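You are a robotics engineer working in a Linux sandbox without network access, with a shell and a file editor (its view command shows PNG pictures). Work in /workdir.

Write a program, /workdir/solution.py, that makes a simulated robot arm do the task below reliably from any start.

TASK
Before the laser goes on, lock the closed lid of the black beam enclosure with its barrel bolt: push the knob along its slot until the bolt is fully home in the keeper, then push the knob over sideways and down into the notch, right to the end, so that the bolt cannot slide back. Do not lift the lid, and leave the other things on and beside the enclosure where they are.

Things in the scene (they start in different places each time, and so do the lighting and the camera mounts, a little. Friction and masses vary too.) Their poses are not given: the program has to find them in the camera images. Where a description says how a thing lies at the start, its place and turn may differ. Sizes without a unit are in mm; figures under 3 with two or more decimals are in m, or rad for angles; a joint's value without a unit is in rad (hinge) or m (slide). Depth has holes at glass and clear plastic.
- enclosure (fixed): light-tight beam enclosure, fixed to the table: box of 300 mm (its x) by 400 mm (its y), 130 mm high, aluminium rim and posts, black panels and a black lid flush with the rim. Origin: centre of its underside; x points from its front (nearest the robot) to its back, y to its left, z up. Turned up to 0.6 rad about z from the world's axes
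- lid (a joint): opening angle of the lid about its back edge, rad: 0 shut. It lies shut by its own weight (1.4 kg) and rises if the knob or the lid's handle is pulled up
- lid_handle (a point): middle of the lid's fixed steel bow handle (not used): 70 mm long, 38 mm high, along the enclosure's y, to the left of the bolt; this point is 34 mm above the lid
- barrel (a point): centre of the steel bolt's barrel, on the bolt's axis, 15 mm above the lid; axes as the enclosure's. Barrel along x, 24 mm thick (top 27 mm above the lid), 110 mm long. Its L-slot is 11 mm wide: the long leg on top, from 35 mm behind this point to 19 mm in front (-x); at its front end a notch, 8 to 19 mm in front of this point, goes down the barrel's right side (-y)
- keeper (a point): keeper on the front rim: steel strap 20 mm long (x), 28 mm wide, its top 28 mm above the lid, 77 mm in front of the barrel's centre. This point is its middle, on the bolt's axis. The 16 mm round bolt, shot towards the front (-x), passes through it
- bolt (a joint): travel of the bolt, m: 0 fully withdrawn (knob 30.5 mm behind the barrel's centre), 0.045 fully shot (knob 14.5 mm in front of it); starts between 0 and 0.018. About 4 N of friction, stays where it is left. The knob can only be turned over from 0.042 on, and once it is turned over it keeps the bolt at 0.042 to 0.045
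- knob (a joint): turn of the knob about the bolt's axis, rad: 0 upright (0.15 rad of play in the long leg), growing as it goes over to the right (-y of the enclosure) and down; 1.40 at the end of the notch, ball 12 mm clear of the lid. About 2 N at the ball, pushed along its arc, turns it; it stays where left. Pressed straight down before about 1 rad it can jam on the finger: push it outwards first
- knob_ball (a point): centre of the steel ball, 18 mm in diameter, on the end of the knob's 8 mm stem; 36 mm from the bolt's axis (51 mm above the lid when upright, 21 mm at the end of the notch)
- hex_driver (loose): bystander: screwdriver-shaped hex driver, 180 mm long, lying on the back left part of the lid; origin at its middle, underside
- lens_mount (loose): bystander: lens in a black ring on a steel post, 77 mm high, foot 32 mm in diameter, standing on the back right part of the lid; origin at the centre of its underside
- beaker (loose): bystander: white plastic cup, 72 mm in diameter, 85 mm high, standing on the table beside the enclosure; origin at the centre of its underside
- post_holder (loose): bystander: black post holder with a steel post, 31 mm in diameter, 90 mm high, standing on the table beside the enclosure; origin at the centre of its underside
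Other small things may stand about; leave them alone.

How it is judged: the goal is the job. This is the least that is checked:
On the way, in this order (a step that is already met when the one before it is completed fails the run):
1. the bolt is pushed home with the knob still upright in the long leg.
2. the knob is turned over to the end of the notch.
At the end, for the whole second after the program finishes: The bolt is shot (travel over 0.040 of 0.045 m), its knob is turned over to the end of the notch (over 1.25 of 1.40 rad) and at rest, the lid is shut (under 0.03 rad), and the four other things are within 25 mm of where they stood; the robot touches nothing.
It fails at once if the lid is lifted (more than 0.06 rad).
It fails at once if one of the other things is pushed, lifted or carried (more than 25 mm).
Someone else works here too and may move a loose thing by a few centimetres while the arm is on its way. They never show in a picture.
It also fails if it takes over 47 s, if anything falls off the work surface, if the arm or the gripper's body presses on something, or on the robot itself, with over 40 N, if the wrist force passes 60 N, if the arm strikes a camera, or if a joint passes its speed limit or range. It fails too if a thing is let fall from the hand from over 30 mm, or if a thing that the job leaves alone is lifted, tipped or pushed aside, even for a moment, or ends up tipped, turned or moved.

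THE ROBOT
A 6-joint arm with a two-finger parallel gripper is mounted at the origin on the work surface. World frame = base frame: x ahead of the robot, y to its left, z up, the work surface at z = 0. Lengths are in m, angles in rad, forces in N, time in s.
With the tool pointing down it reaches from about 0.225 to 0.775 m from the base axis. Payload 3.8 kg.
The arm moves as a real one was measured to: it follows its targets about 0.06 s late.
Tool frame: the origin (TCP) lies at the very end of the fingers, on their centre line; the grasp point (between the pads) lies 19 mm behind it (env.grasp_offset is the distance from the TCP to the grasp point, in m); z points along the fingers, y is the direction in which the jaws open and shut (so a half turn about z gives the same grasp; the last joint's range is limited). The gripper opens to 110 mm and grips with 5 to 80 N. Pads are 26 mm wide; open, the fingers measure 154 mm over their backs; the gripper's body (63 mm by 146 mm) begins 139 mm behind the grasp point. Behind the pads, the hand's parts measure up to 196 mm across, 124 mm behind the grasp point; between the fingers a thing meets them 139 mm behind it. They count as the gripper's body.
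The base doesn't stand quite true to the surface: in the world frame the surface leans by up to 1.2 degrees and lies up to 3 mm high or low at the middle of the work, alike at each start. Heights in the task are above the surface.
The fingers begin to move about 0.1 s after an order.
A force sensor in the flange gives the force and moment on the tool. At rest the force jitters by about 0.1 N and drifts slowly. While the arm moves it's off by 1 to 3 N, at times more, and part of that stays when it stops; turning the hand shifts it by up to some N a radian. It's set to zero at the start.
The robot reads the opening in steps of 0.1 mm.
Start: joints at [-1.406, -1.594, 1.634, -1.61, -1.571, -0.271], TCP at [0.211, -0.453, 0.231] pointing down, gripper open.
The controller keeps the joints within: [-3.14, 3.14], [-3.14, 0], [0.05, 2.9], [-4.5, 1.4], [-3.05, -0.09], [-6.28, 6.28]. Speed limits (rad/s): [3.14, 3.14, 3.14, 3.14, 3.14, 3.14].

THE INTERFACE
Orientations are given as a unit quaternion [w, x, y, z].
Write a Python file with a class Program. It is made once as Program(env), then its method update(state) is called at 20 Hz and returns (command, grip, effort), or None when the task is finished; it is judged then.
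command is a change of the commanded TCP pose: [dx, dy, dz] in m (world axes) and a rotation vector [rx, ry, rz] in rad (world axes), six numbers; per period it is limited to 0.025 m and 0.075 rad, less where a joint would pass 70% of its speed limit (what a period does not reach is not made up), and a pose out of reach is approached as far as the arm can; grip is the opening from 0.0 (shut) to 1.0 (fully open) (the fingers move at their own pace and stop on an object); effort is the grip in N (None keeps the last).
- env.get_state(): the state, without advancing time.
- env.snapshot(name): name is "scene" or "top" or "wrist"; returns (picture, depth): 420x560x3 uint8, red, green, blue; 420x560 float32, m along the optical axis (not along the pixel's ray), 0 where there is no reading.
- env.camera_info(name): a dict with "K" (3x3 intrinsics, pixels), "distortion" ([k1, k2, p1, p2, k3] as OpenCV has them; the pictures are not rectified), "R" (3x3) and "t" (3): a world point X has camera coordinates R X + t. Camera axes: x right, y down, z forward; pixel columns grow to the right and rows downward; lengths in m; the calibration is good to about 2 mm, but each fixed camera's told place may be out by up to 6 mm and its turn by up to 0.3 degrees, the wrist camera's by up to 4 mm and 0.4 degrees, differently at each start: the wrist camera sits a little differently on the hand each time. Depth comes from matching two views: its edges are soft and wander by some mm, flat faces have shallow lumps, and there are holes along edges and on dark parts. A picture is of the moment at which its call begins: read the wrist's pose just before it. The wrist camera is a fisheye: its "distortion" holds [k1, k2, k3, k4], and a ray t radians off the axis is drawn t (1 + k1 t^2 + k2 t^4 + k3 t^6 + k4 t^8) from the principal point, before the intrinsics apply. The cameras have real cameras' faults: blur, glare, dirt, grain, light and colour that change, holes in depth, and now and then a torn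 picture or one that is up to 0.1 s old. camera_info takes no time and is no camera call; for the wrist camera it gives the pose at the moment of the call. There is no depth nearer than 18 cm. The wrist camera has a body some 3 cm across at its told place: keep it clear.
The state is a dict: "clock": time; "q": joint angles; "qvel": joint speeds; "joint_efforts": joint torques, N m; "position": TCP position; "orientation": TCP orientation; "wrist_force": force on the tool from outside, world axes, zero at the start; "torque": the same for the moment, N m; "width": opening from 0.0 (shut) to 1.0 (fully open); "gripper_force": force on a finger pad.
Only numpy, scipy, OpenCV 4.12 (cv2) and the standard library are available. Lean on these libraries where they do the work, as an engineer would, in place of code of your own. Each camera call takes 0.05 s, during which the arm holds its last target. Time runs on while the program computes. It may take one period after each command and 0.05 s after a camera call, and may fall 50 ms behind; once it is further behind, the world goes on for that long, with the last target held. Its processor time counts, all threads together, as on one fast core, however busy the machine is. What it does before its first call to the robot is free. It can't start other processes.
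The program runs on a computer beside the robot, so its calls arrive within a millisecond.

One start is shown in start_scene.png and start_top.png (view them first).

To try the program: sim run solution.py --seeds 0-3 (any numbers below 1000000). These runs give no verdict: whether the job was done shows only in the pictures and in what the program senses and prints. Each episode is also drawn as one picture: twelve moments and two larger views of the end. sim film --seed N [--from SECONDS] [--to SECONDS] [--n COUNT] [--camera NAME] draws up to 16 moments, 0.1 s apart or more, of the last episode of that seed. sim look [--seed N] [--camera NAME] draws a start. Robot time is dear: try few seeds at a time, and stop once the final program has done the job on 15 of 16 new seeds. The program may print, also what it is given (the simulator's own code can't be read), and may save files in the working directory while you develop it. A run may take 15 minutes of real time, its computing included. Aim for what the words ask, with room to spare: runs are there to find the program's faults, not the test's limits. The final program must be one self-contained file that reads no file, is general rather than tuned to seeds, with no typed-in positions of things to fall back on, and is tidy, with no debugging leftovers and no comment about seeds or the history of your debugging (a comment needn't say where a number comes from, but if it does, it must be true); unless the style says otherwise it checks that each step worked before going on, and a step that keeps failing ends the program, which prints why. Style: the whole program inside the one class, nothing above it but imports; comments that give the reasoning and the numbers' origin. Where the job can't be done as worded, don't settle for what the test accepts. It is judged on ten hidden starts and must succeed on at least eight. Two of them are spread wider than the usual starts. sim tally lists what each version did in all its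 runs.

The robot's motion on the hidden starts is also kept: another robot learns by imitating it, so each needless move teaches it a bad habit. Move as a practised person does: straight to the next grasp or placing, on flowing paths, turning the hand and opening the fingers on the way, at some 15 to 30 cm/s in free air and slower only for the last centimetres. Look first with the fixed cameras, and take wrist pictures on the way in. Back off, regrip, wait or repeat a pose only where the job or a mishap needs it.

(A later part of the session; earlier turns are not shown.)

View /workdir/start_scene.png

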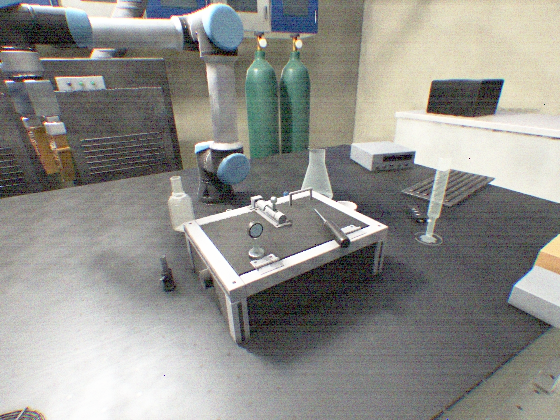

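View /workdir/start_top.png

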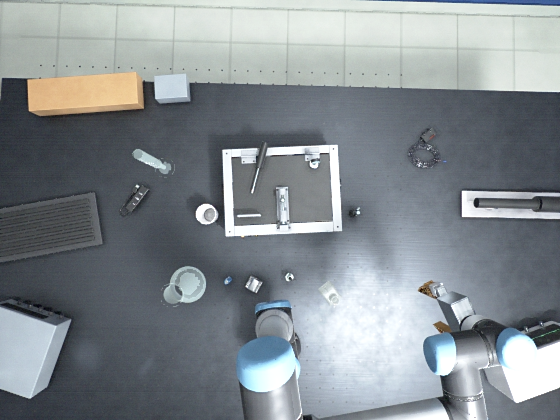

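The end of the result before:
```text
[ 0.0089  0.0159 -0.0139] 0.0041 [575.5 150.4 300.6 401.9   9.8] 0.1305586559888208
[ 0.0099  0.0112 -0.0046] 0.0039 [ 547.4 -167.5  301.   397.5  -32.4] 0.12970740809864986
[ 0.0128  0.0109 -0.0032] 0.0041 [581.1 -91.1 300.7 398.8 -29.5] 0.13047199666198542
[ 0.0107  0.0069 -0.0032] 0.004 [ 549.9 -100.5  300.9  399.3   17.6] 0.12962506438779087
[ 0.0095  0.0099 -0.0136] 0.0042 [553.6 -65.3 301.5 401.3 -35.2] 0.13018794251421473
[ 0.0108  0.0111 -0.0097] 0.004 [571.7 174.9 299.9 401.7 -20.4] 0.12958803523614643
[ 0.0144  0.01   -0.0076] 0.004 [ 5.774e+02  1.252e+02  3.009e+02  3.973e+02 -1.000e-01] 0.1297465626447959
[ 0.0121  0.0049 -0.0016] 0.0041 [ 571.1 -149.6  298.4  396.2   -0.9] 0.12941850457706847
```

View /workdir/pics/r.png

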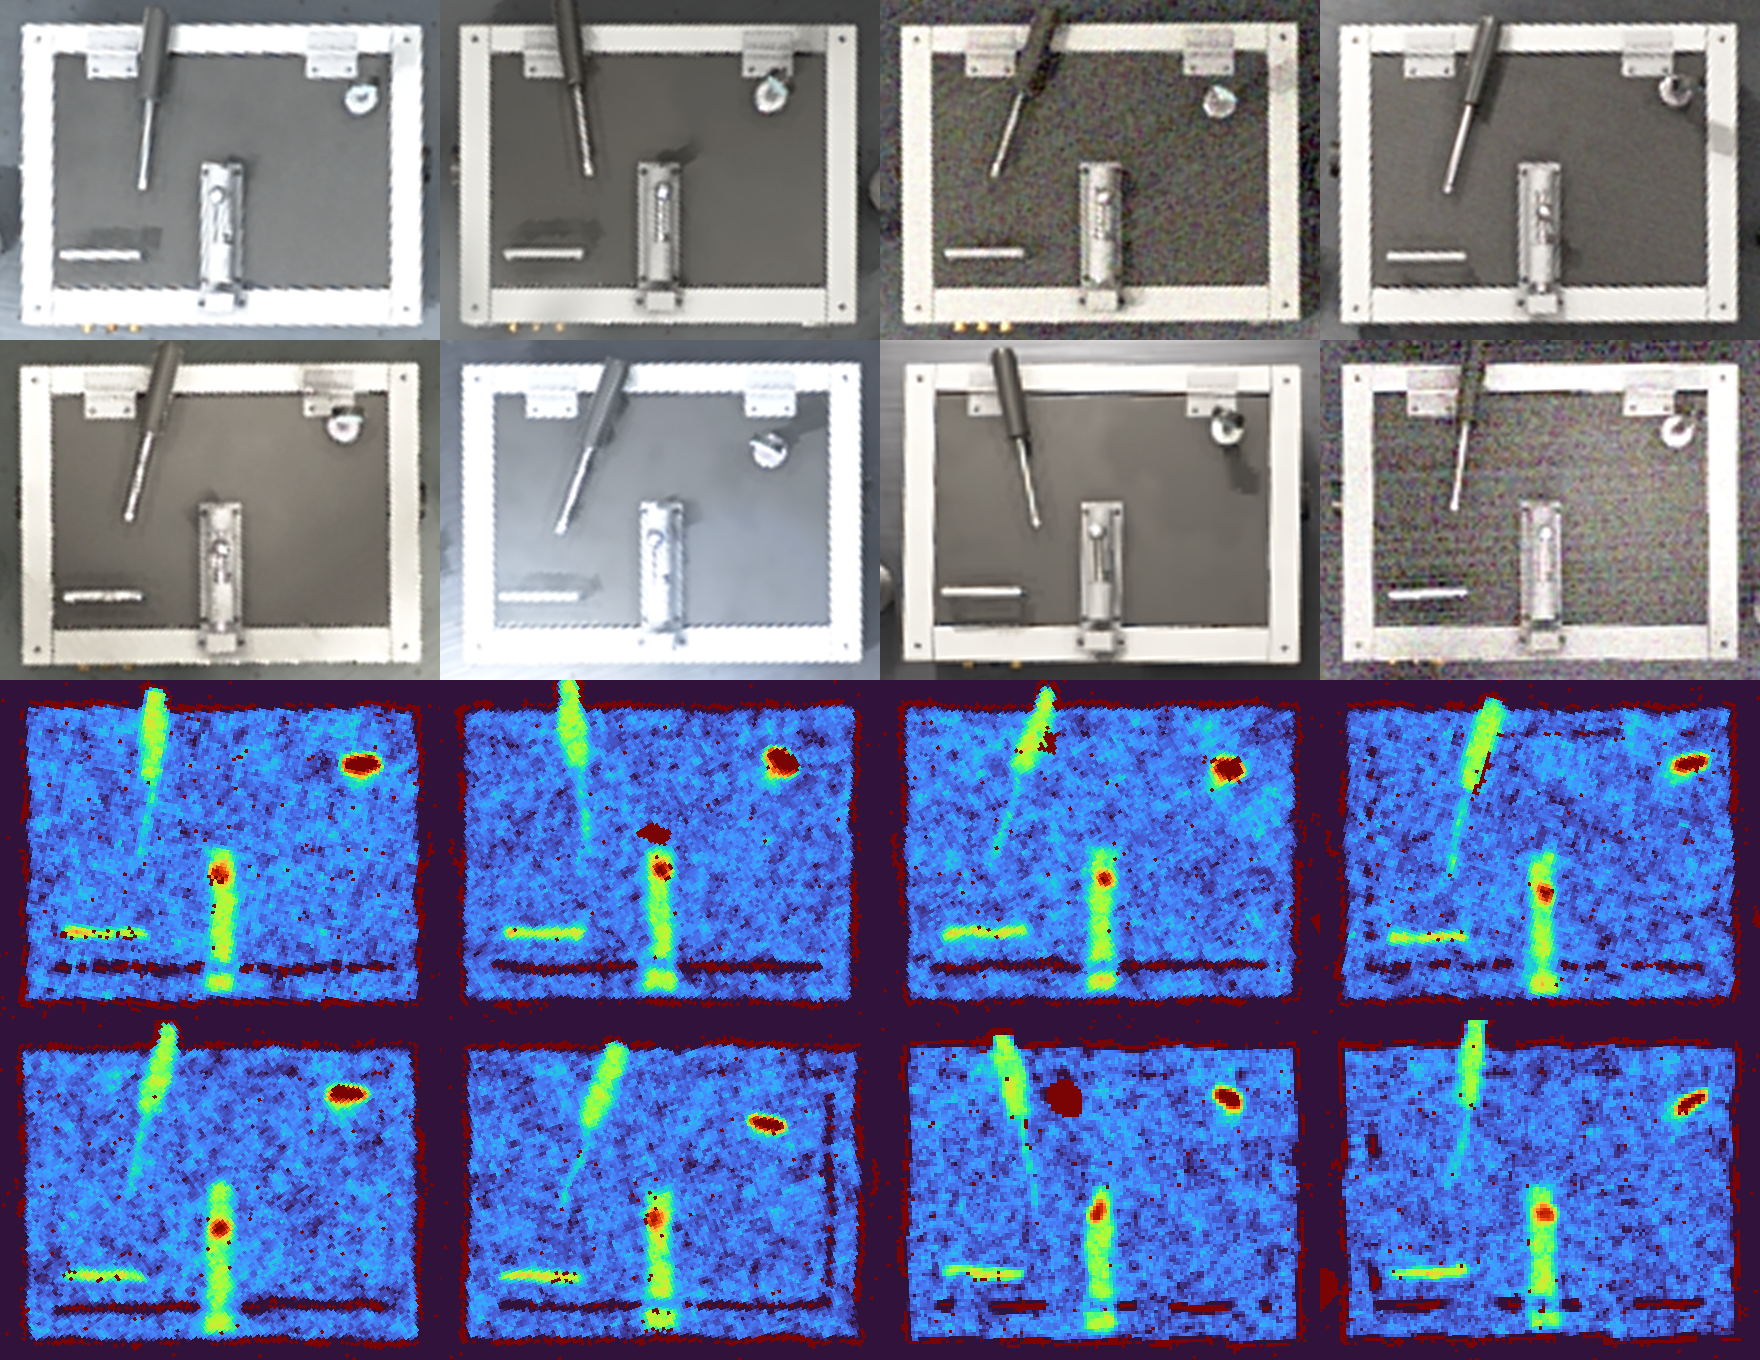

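```bash
cd /workdir; cat > dev/cap2.py <<'E'
import numpy as np, pickle, time, os, cv2
from scipy.spatial.transform import Rotation as Ro
class Program:
    def __init__(s, env):
        s.env=env; s.g=s.run()
    def update(s, st):
        s.st=st
        return next(s.g,None)
    def move(s,p,yaw,T,grip):
        n=int(T*20);p0=s.p.copy();y0=s.yaw
        for k in range(1,n+1):
            a=k/n;a=a*a*(3-2*a);q=p0+(p-p0)*a;y=y0+(yaw-y0)*a
            c=np.r_[q-s.p,0,0,y-s.yaw];s.p=q;s.yaw=y
            yield c,grip,10
    def run(s):
        i=s.env.camera_info('top');im,z=s.env.snapshot('top');log={'top':(i,im,z),'w':[]}
        v,u=np.mgrid[:420,:560];K=i['K']
        P=np.dstack([(u-K[0,2])/K[0,0]*z,(v-K[1,2])/K[1,1]*z,z]);W=(P-i['t'])@i['R']
        h=W[...,2]
        m=((z>0)&(h>0.10)&(h<0.22)).astype('uint8');m=cv2.morphologyEx(m,cv2.MORPH_CLOSE,np.ones((3,3)));m=cv2.morphologyEx(m,cv2.MORPH_OPEN,np.ones((9,9)))
        n,l=cv2.connectedComponents(m)
        for j in range(1,n):
            q=(l==j)&(abs(h-0.13)<0.02)&(z>0)
            if q.sum()<3000: continue
            (cx,cy),(a,b),an=cv2.minAreaRect((W[q][:,:2]*1000).astype('float32'))
            if a>b:a,b,an=b,a,an+90
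            an=np.radians((an+90)%180-90)
            if abs(a-300)<30 and abs(b-400)<30: break
        log['box']=(cx,cy,an)
        s.p=s.st['position'].copy();R=Ro.from_quat(np.roll(s.st['orientation'],-1)).as_matrix();s.yaw=np.arctan2(R[1,1],R[0,1])
        b=np.array([cx/1000-0.033*np.cos(an),cy/1000-0.033*np.sin(an),0])
        yield from s.move(b+[0,0,0.30],an,3,0.45)
        for zz in (0.30,0.25,0.215):
            yield from s.move(b+[0,0,zz],an,0.4,0.45)
            yield from s.move(s.p,an,0.15,0.45)
            log['w'].append((s.env.get_state(),s.p.copy(),s.env.camera_info('wrist'))+tuple(s.env.snapshot('wrist')))
        log['scene']=(s.env.camera_info('scene'),)+tuple(s.env.snapshot('scene'))
        pickle.dump(log,open('/workdir/data/a%d.pkl'%round(cx),'wb'))
E
sim run dev/cap2.py --seeds 0-2; cat > dev/v2.py <<'E'
import pickle,cv2,numpy as np,glob
def grid(ims,c): return np.vstack([np.hstack(ims[i:i+c]) for i in range(0,len(ims),c)])
o=[];o2=[]
for f in sorted(glob.glob('data/a*.pkl')):
    L=pickle.load(open(f,'rb'))
    for st,p,i,im,z in L['w']:
        print(st['position']-p,st['wrist_force'],st['width'],st['q'])
        o.append(cv2.resize(im[130:330,185:385,::-1],None,fx=3,fy=3,interpolation=cv2.INTER_CUBIC))
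        h=cv2.applyColorMap(np.clip((z-0.18)/0.24*255,0,255).astype('uint8'),cv2.COLORMAP_TURBO);h[z==0]=0
        o2.append(cv2.resize(h[130:330,185:385],None,fx=3,fy=3,interpolation=0))
cv2.imwrite('pics/w.png',grid(o,3));cv2.imwrite('pics/wd.png',grid(o2,3));cv2.imwrite('pics/wf.png',grid([w[3][...,::-1] for w in L['w']]+[L['scene'][1][...,::-1]],2))
E
python3 dev/v2.py
```

View /workdir/pics/w.png

View /workdir/pics/wd.png

View /workdir/pics/wf.png

```text
seed 0: ran (6.2 s)
  peaks (forces smoothed over 0.04 s; joint_speed as a share of its limit): {'wrist_N': 1.87, 'joint_speed': 0.31}
seed 1: ran (6.2 s)
  peaks (forces smoothed over 0.04 s; joint_speed as a share of its limit): {'wrist_N': 1.86, 'joint_speed': 0.31}
seed 2: ran (6.2 s)
  peaks (forces smoothed over 0.04 s; joint_speed as a share of its limit): {'wrist_N': 1.87, 'joint_speed': 0.33}
seed 0 drawn, picture: /workdir/pics/film_11_0.png
seed 1 drawn, picture: /workdir/pics/film_11_1.png
seed 2 drawn, picture: /workdir/pics/film_11_2.png
3 run
[ 4.08302749e-06 -1.66708999e-06 -4.71401978e-06] [ 6.16320194 -4.79516198 -0.76131784] 0.4498099547511313 [-0.529356 -1.486152  1.345848 -1.430472 -1.570788  1.606488]
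[-5.77135232e-05  2.72019832e-05 -1.59839534e-04] [ 5.99609506 -4.50532443  0.23842399] 0.4498099547511313 [-0.529368 -1.49508   1.483872 -1.559232 -1.570788  1.606488]
[-3.47936536e-05  2.36182183e-05 -1.27855883e-04] [ 5.73964529 -4.519537   -0.14642235] 0.4498099547511313 [-0.529344 -1.492344  1.570212 -1.648392 -1.5708    1.606488]
[4.96272785e-06 7.13066687e-06 6.23707952e-06] [-1.14682807 -0.15721184 -0.14369873] 0.4498099547511313 [ 0.021348 -1.433244  1.286496 -1.424064 -1.5708    1.415736]
[-6.45361850e-05  1.55024521e-06 -1.65692412e-04] [-0.8272916  -0.36755207 -0.1969057 ] 0.4498099547511313 [ 0.021348 -1.442976  1.426044 -1.553508 -1.570812  1.415736]
[-4.20940974e-05  6.12594512e-06 -1.23566651e-04] [-0.75640674  0.45294339  0.53268087] 0.4498099547511313 [ 0.021348 -1.440732  1.512756 -1.642572 -1.5708    1.415736]
[-3.95803874e-06  4.86941998e-06  9.62800248e-06] [-1.4158936  -2.16656912  0.2035091 ] 0.4498099547511313 [-0.375468 -1.439724  1.293912 -1.424976 -1.570788  1.703484]
[-5.71947347e-05  1.88454242e-05 -1.61331429e-04] [-1.71478566 -1.53247715  1.13687311] 0.4498099547511313 [-0.37548  -1.449312  1.43322  -1.554336 -1.570788  1.703472]
[-4.07157503e-05  7.94741997e-06 -1.15540180e-04] [-0.77009139 -1.57826908  0.31524047] 0.4498099547511313 [-0.37548  -1.447008  1.519872 -1.6434   -1.5708    1.703472]
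```

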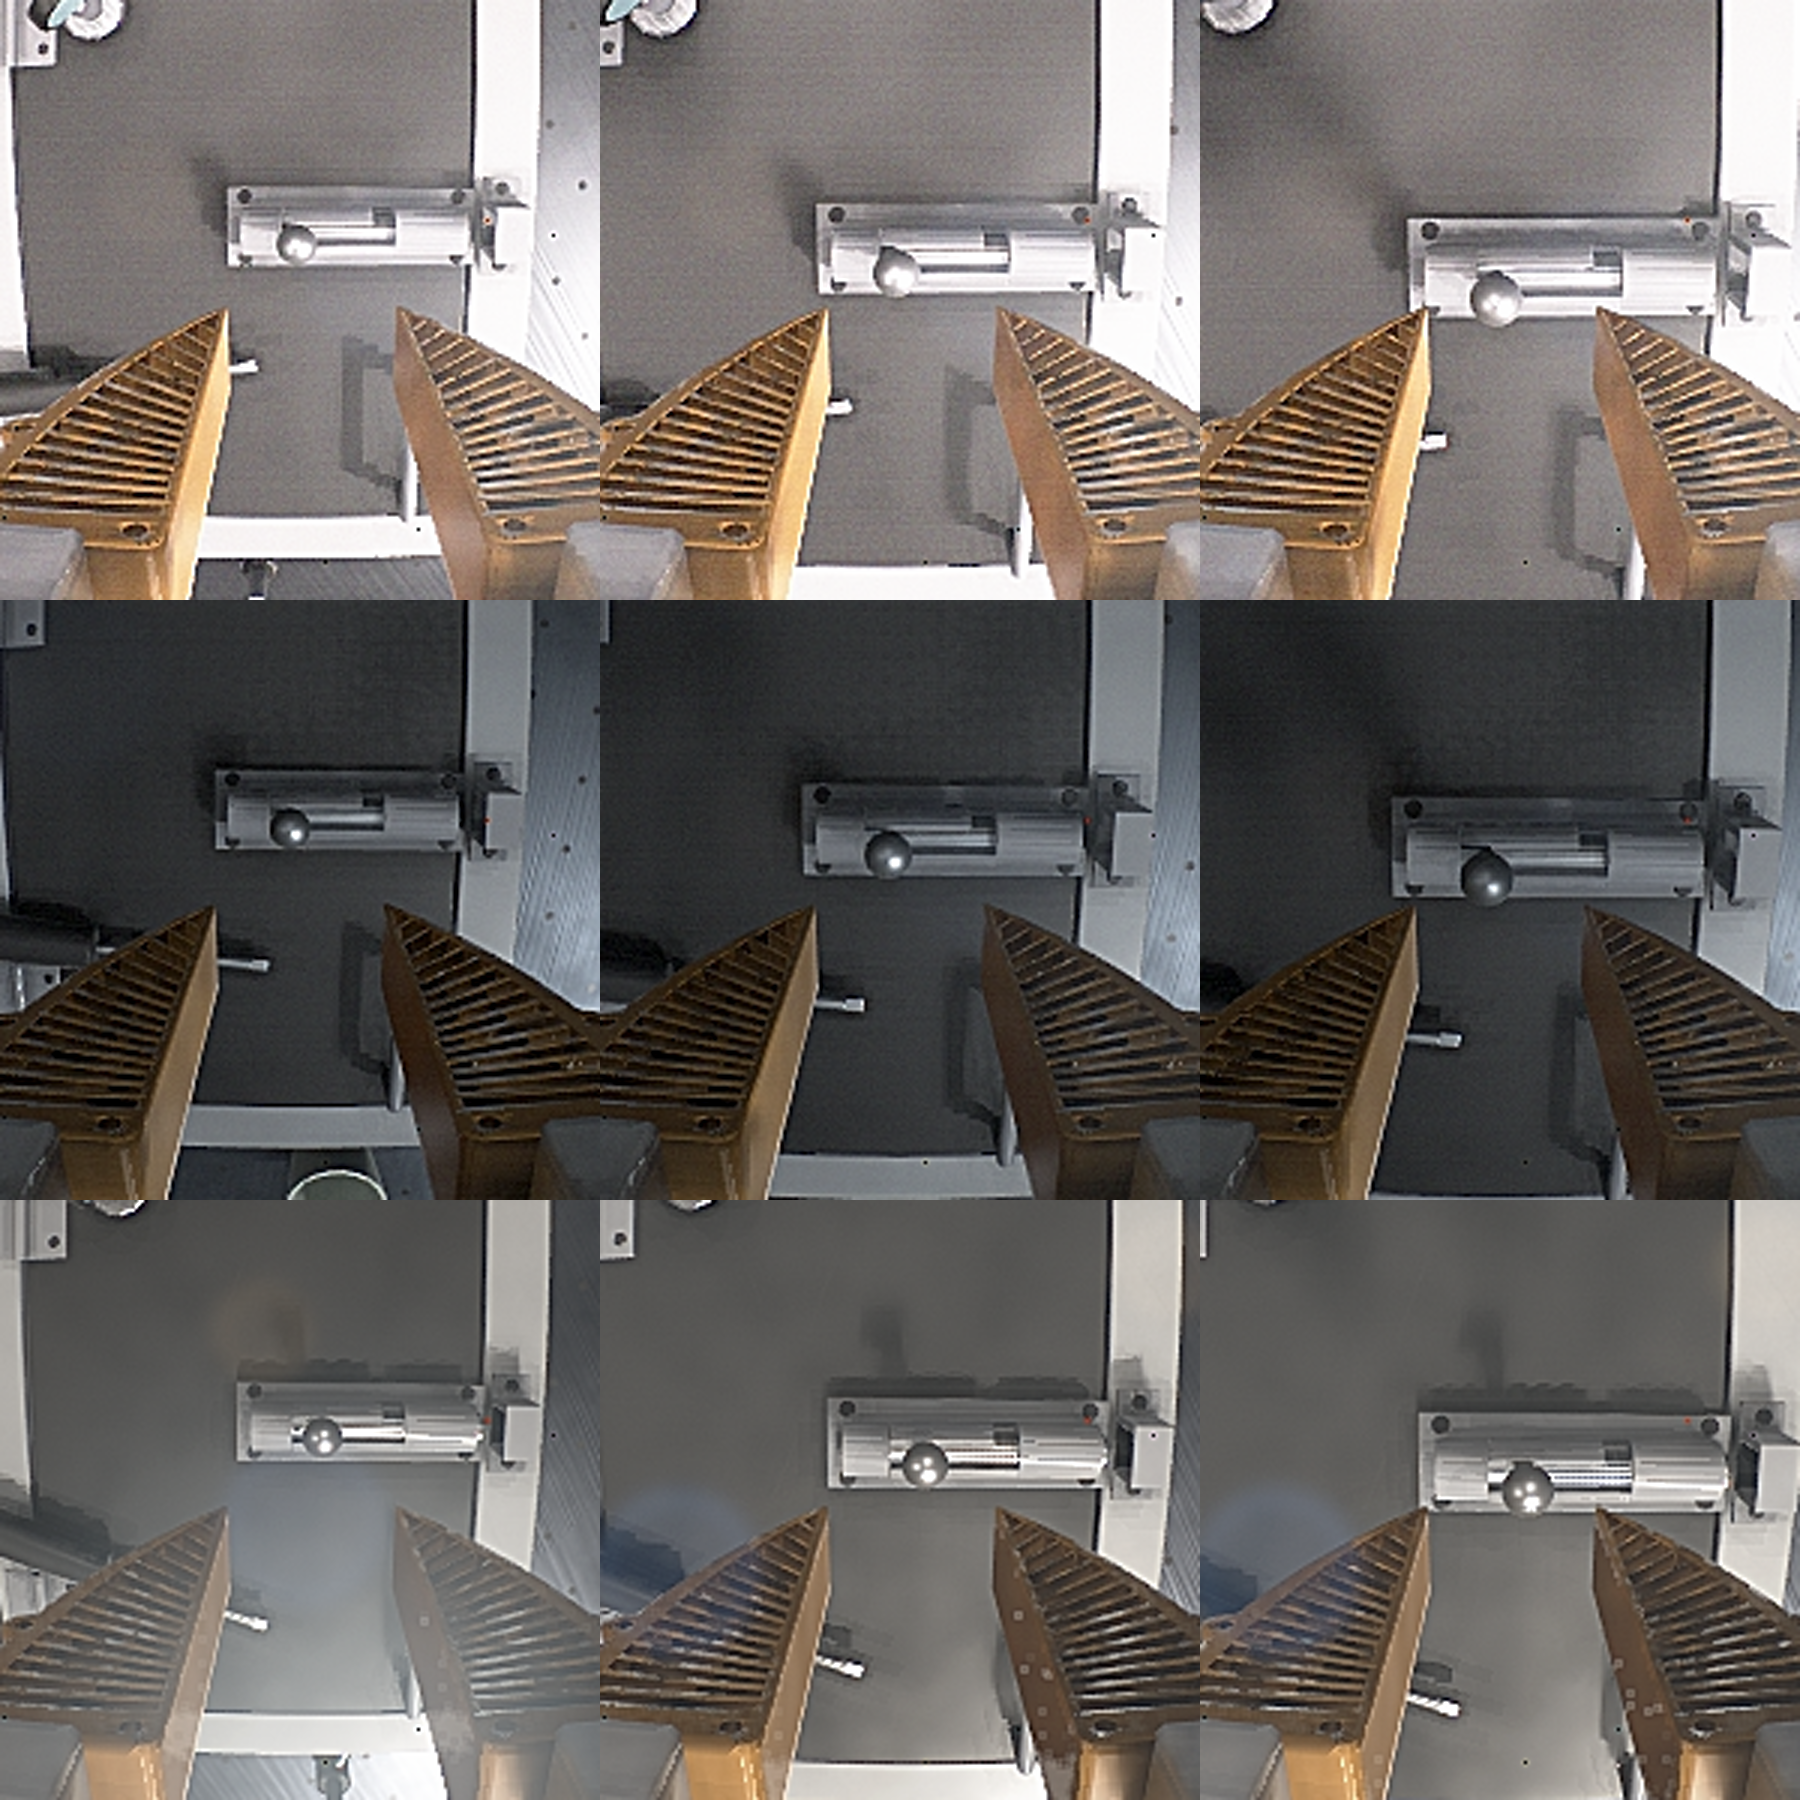

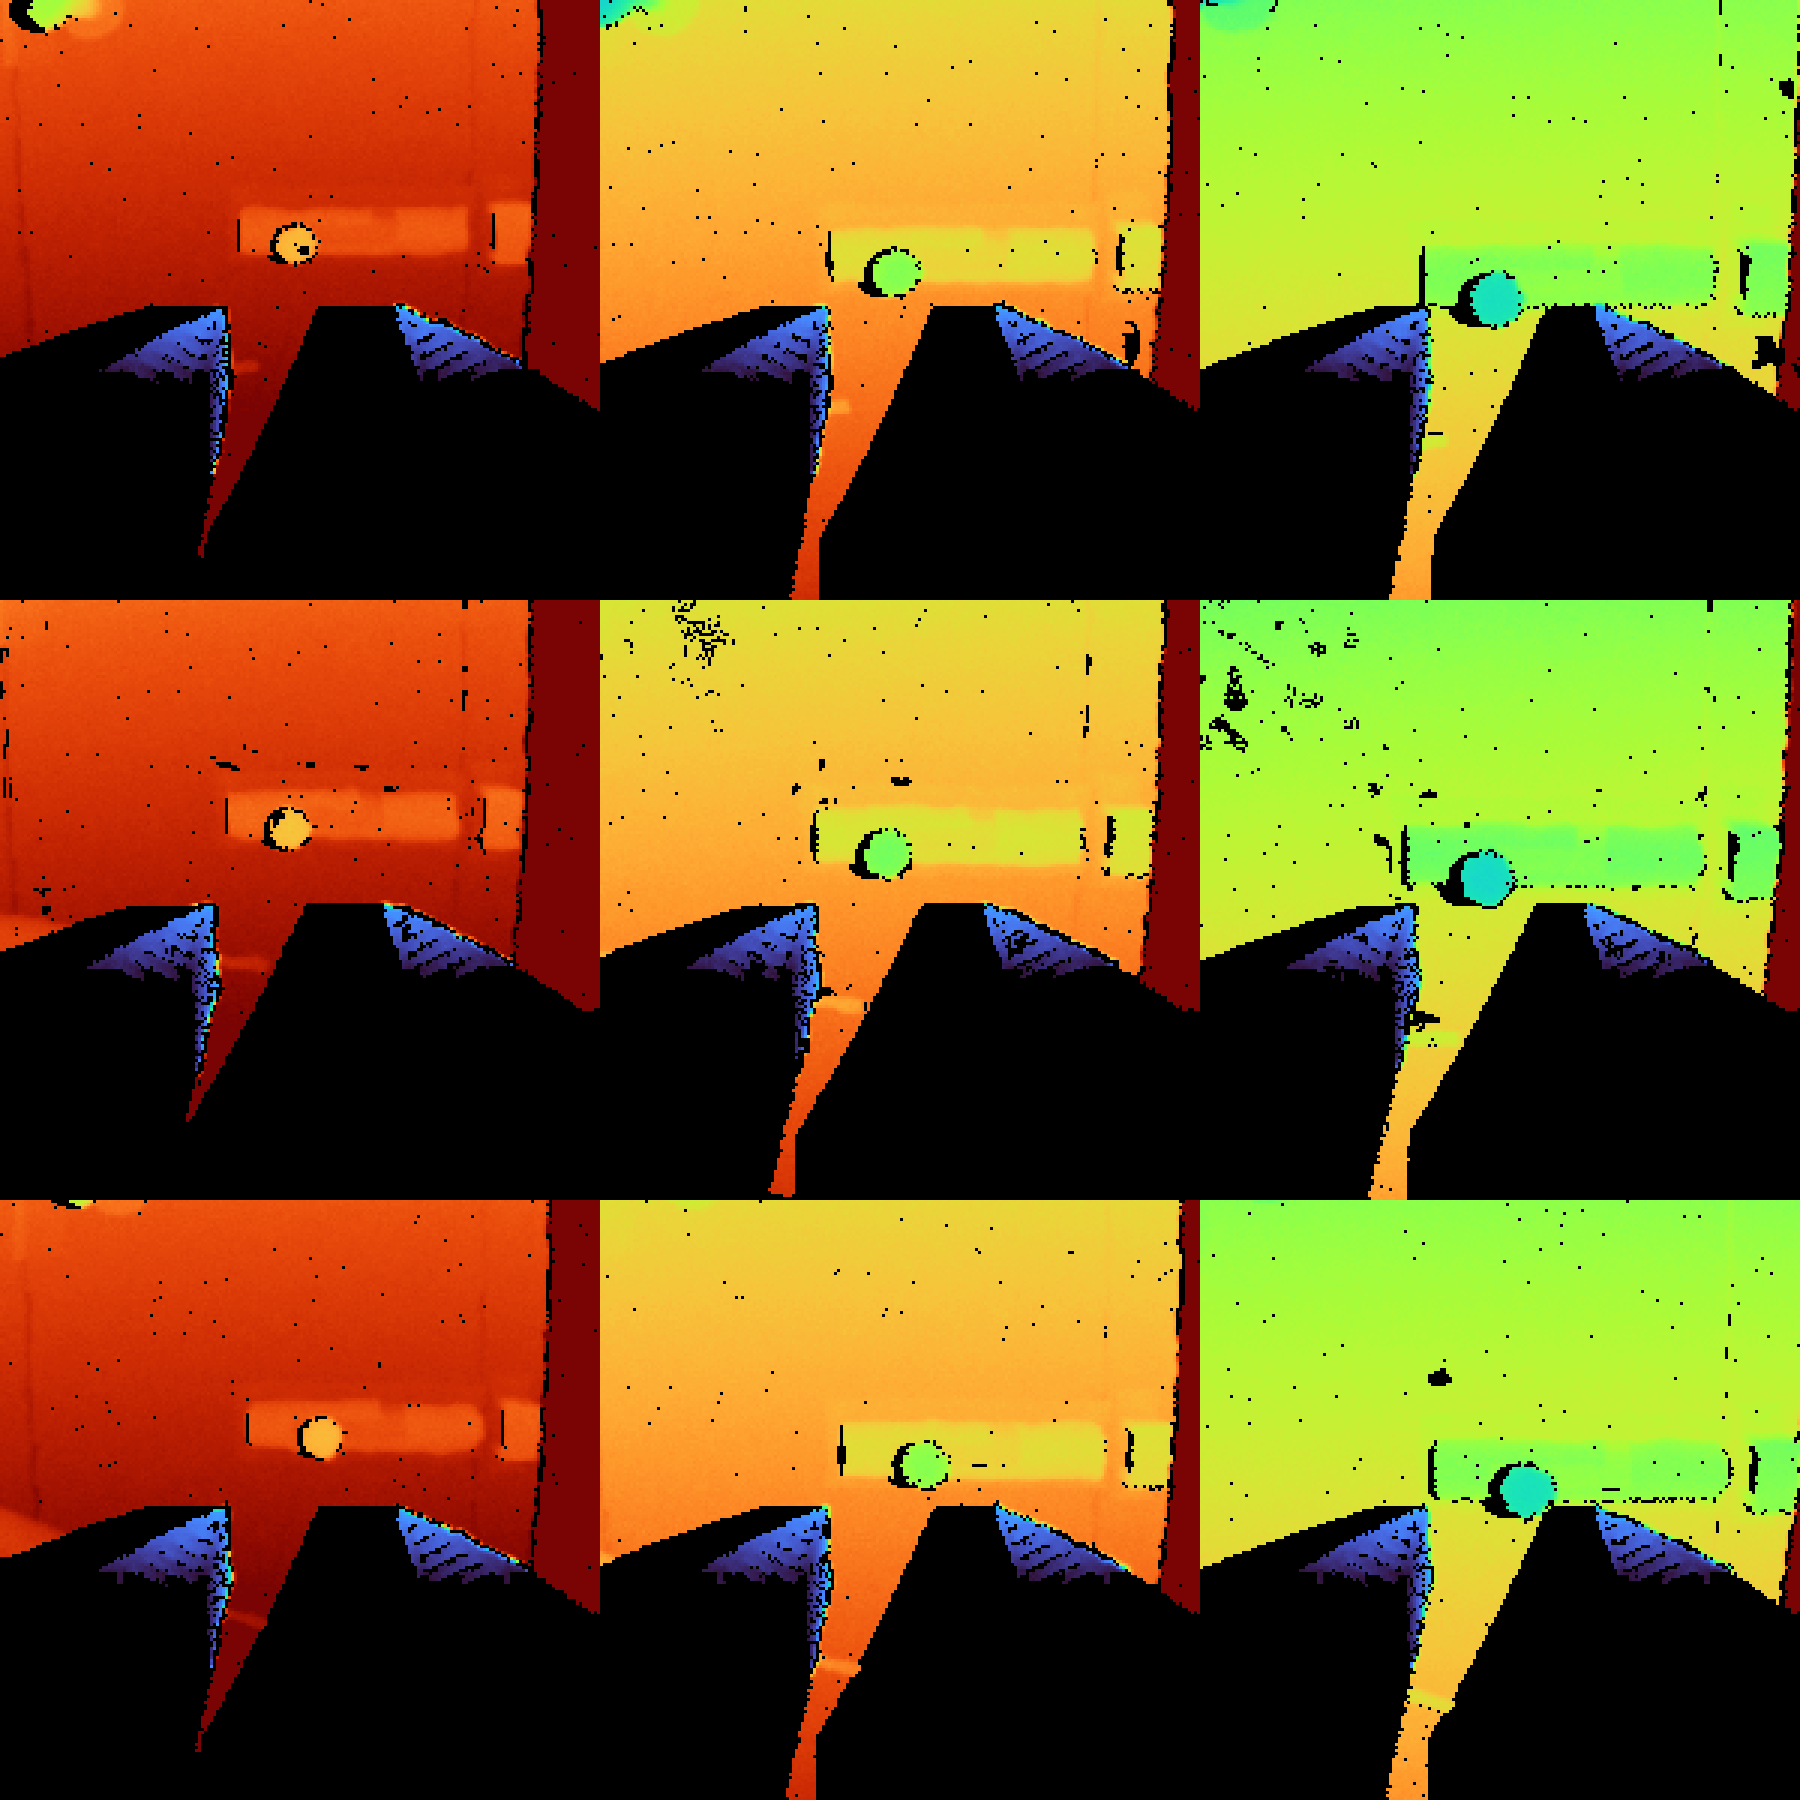

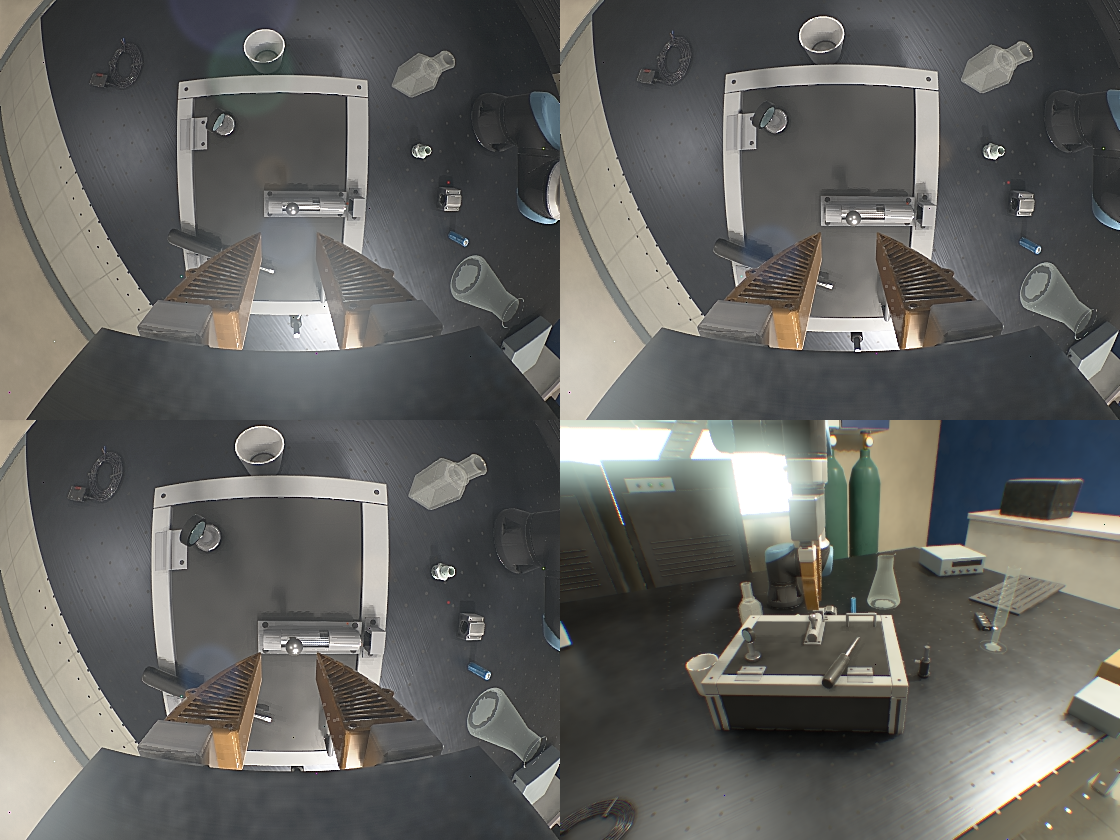

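```bash
cd /workdir; cat > dev/v3.py <<'E'
import pickle,cv2,numpy as np,glob
from scipy.spatial.transform import Rotation as Ro
from scipy.optimize import least_squares
np.set_printoptions(precision=1,suppress=True,linewidth=150)
def cloud(i,z):
    v,u=np.nonzero(z>0);n=cv2.fisheye.undistortPoints(np.c_[u,v].astype(float)[None],i['K'],i['distortion'])[0]
    P=np.c_[n,np.ones(len(n))]*z[v,u,None];return (P-i['t'])@i['R']
ims=[]
for f in sorted(glob.glob('data/a*.pkl')):
    L=pickle.load(open(f,'rb'));cx,cy,an=L['box'];print(f)
    Rb=Ro.from_euler('z',an).as_matrix();F=[]
    for st,p,i,im,z in L['w']:
        W=cloud(i,z);B=(W-[cx/1e3,cy/1e3,0])@Rb*1000
        k=(abs(B[:,0])<110)&(abs(B[:,1])<160)&(abs(B[:,2]-130)<15);q=B[k];A=np.c_[q[:,:2],np.ones(len(q))];k=np.ones(len(q),bool)
        for _ in range(5):
            c=np.linalg.lstsq(A[k],q[k,2],rcond=None)[0];r=q[:,2]-A@c;k=abs(r)<2.5*r[k].std()
        B[:,2]-=B[:,:2]@c[:2]+c[2]
        b=B[(abs(B[:,0]+35)<35)&(abs(B[:,1])<25)&(B[:,2]>45)&(B[:,2]<65)]
        s=least_squares(lambda x:np.linalg.norm(b-x,axis=1)-9,b.mean(0)-[0,0,6],loss='soft_l1',f_scale=.5)
        bar=B[(abs(B[:,0]+55)<62)&(abs(B[:,1])<25)&(B[:,2]>20)&(B[:,2]<32)]
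        kp=B[(abs(B[:,0]+135)<18)&(abs(B[:,1])<25)&(B[:,2]>24)&(B[:,2]<32)]
        print(' slope',Rb[:2,:2]@c[:2]*1000,'z',c[2].round(1),'sd',r[k].std().round(2),'ball',s.x,b.mean(0),len(b),'bar',np.percentile(bar[:,0],[.5,99.5]),np.percentile(bar[:,1],[2,98]),'keep',np.percentile(kp[:,0],[2,98]),np.percentile(kp[:,1],[2,98]))
        R=Ro.from_quat(np.roll(st['orientation'],-1)).as_matrix();T=(W-st['position'])@R*1000
        F.append(T[(abs(T[:,0])<30)&(abs(T[:,1])<60)&(T[:,2]<12)&(T[:,2]>-70)])
    F=np.vstack(F);im=np.full((500,1100,3),255,'uint8')
    for g in range(-70,20,10): cv2.line(im,(0,400+g*5),(1100,400+g*5),(200,200,200))
    for g in range(-60,61,10): cv2.line(im,(300+g*5,0),(300+g*5,500),(200,200,200))
    for g in range(-30,31,10): cv2.line(im,(850+g*5,0),(850+g*5,500),(200,200,200) if g else (0,0,0))
    for x,y,zz in F:
        cv2.circle(im,(int(300+y*5),int(400+zz*5)),1,(0,0,0));cv2.circle(im,(int(850+x*5),int(400+zz*5)),1,(255,0,0) if y>0 else (0,0,255))
    ims.append(im)
cv2.imwrite('pics/f.png',np.vstack(ims))
E
python3 dev/v3.py
```

View /workdir/pics/f.png

```text
data/a548.pkl
 slope [15.8 10. ] z 129.4 sd 0.87 ball [-28.9  -2.2  50.4] [-28.1  -3.9  56.3] 104 bar [-110.3   -2.2] [-10.8   7. ] keep [-142.1 -125. ] [-15.   12.4]
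 slope [16.5  9.8] z 129.4 sd 0.79 ball [-29.3  -2.7  50.8] [-28.8  -4.4  56.7] 175 bar [-111.3   -2.3] [-12.1   7.8] keep [-141.  -125.2] [-14.7  10.4]
 slope [16.3  9.8] z 129.3 sd 0.74 ball [-28.8  -2.8  50.7] [-29.1  -3.9  56.5] 231 bar [-110.9   -3. ] [-11.7   7.7] keep [-140.9 -125.4] [-14.9  10. ]
data/a576.pkl
 slope [11.4 13.8] z 131.4 sd 0.88 ball [-25.7 -10.1  51. ] [-26.2 -10.7  57.1] 121 bar [-105.6    2.9] [-19.7  -0.6] keep [-136.3 -120. ] [-22.4   2.9]
 slope [11.7 13.6] z 131.4 sd 0.79 ball [-25.4 -10.6  51. ] [-25.6 -12.   57. ] 177 bar [-105.2    3.3] [-20.3  -0. ] keep [-135.6 -119.6] [-22.5   3.3]
 slope [11.8 13.7] z 131.5 sd 0.75 ball [-25.7 -10.6  50.6] [-25.8 -11.7  56.5] 232 bar [-105.6    2.9] [-20.1  -0.7] keep [-135.2 -119.1] [-22.2   3.6]
data/a584.pkl
 slope [ 8.4 12.5] z 127.4 sd 0.87 ball [-40.1  -5.4  50.8] [-39.9  -6.3  56.5] 132 bar [-116.2   -6.7] [-14.4   5.9] keep [-147.6 -129.7] [-14.9   9.2]
 slope [ 8.3 13. ] z 127.5 sd 0.79 ball [-39.7  -4.9  50.6] [-39.3  -6.5  56.3] 172 bar [-116.3   -7.3] [-13.4   6.3] keep [-145.7 -129.4] [-15.7   8.8]
 slope [ 8.2 12.9] z 127.5 sd 0.75 ball [-39.7  -4.8  50.8] [-39.2  -6.6  56.3] 229 bar [-115.5   -6.4] [-13.6   6. ] keep [-145.2 -129.1] [-16.3   9.2]
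```

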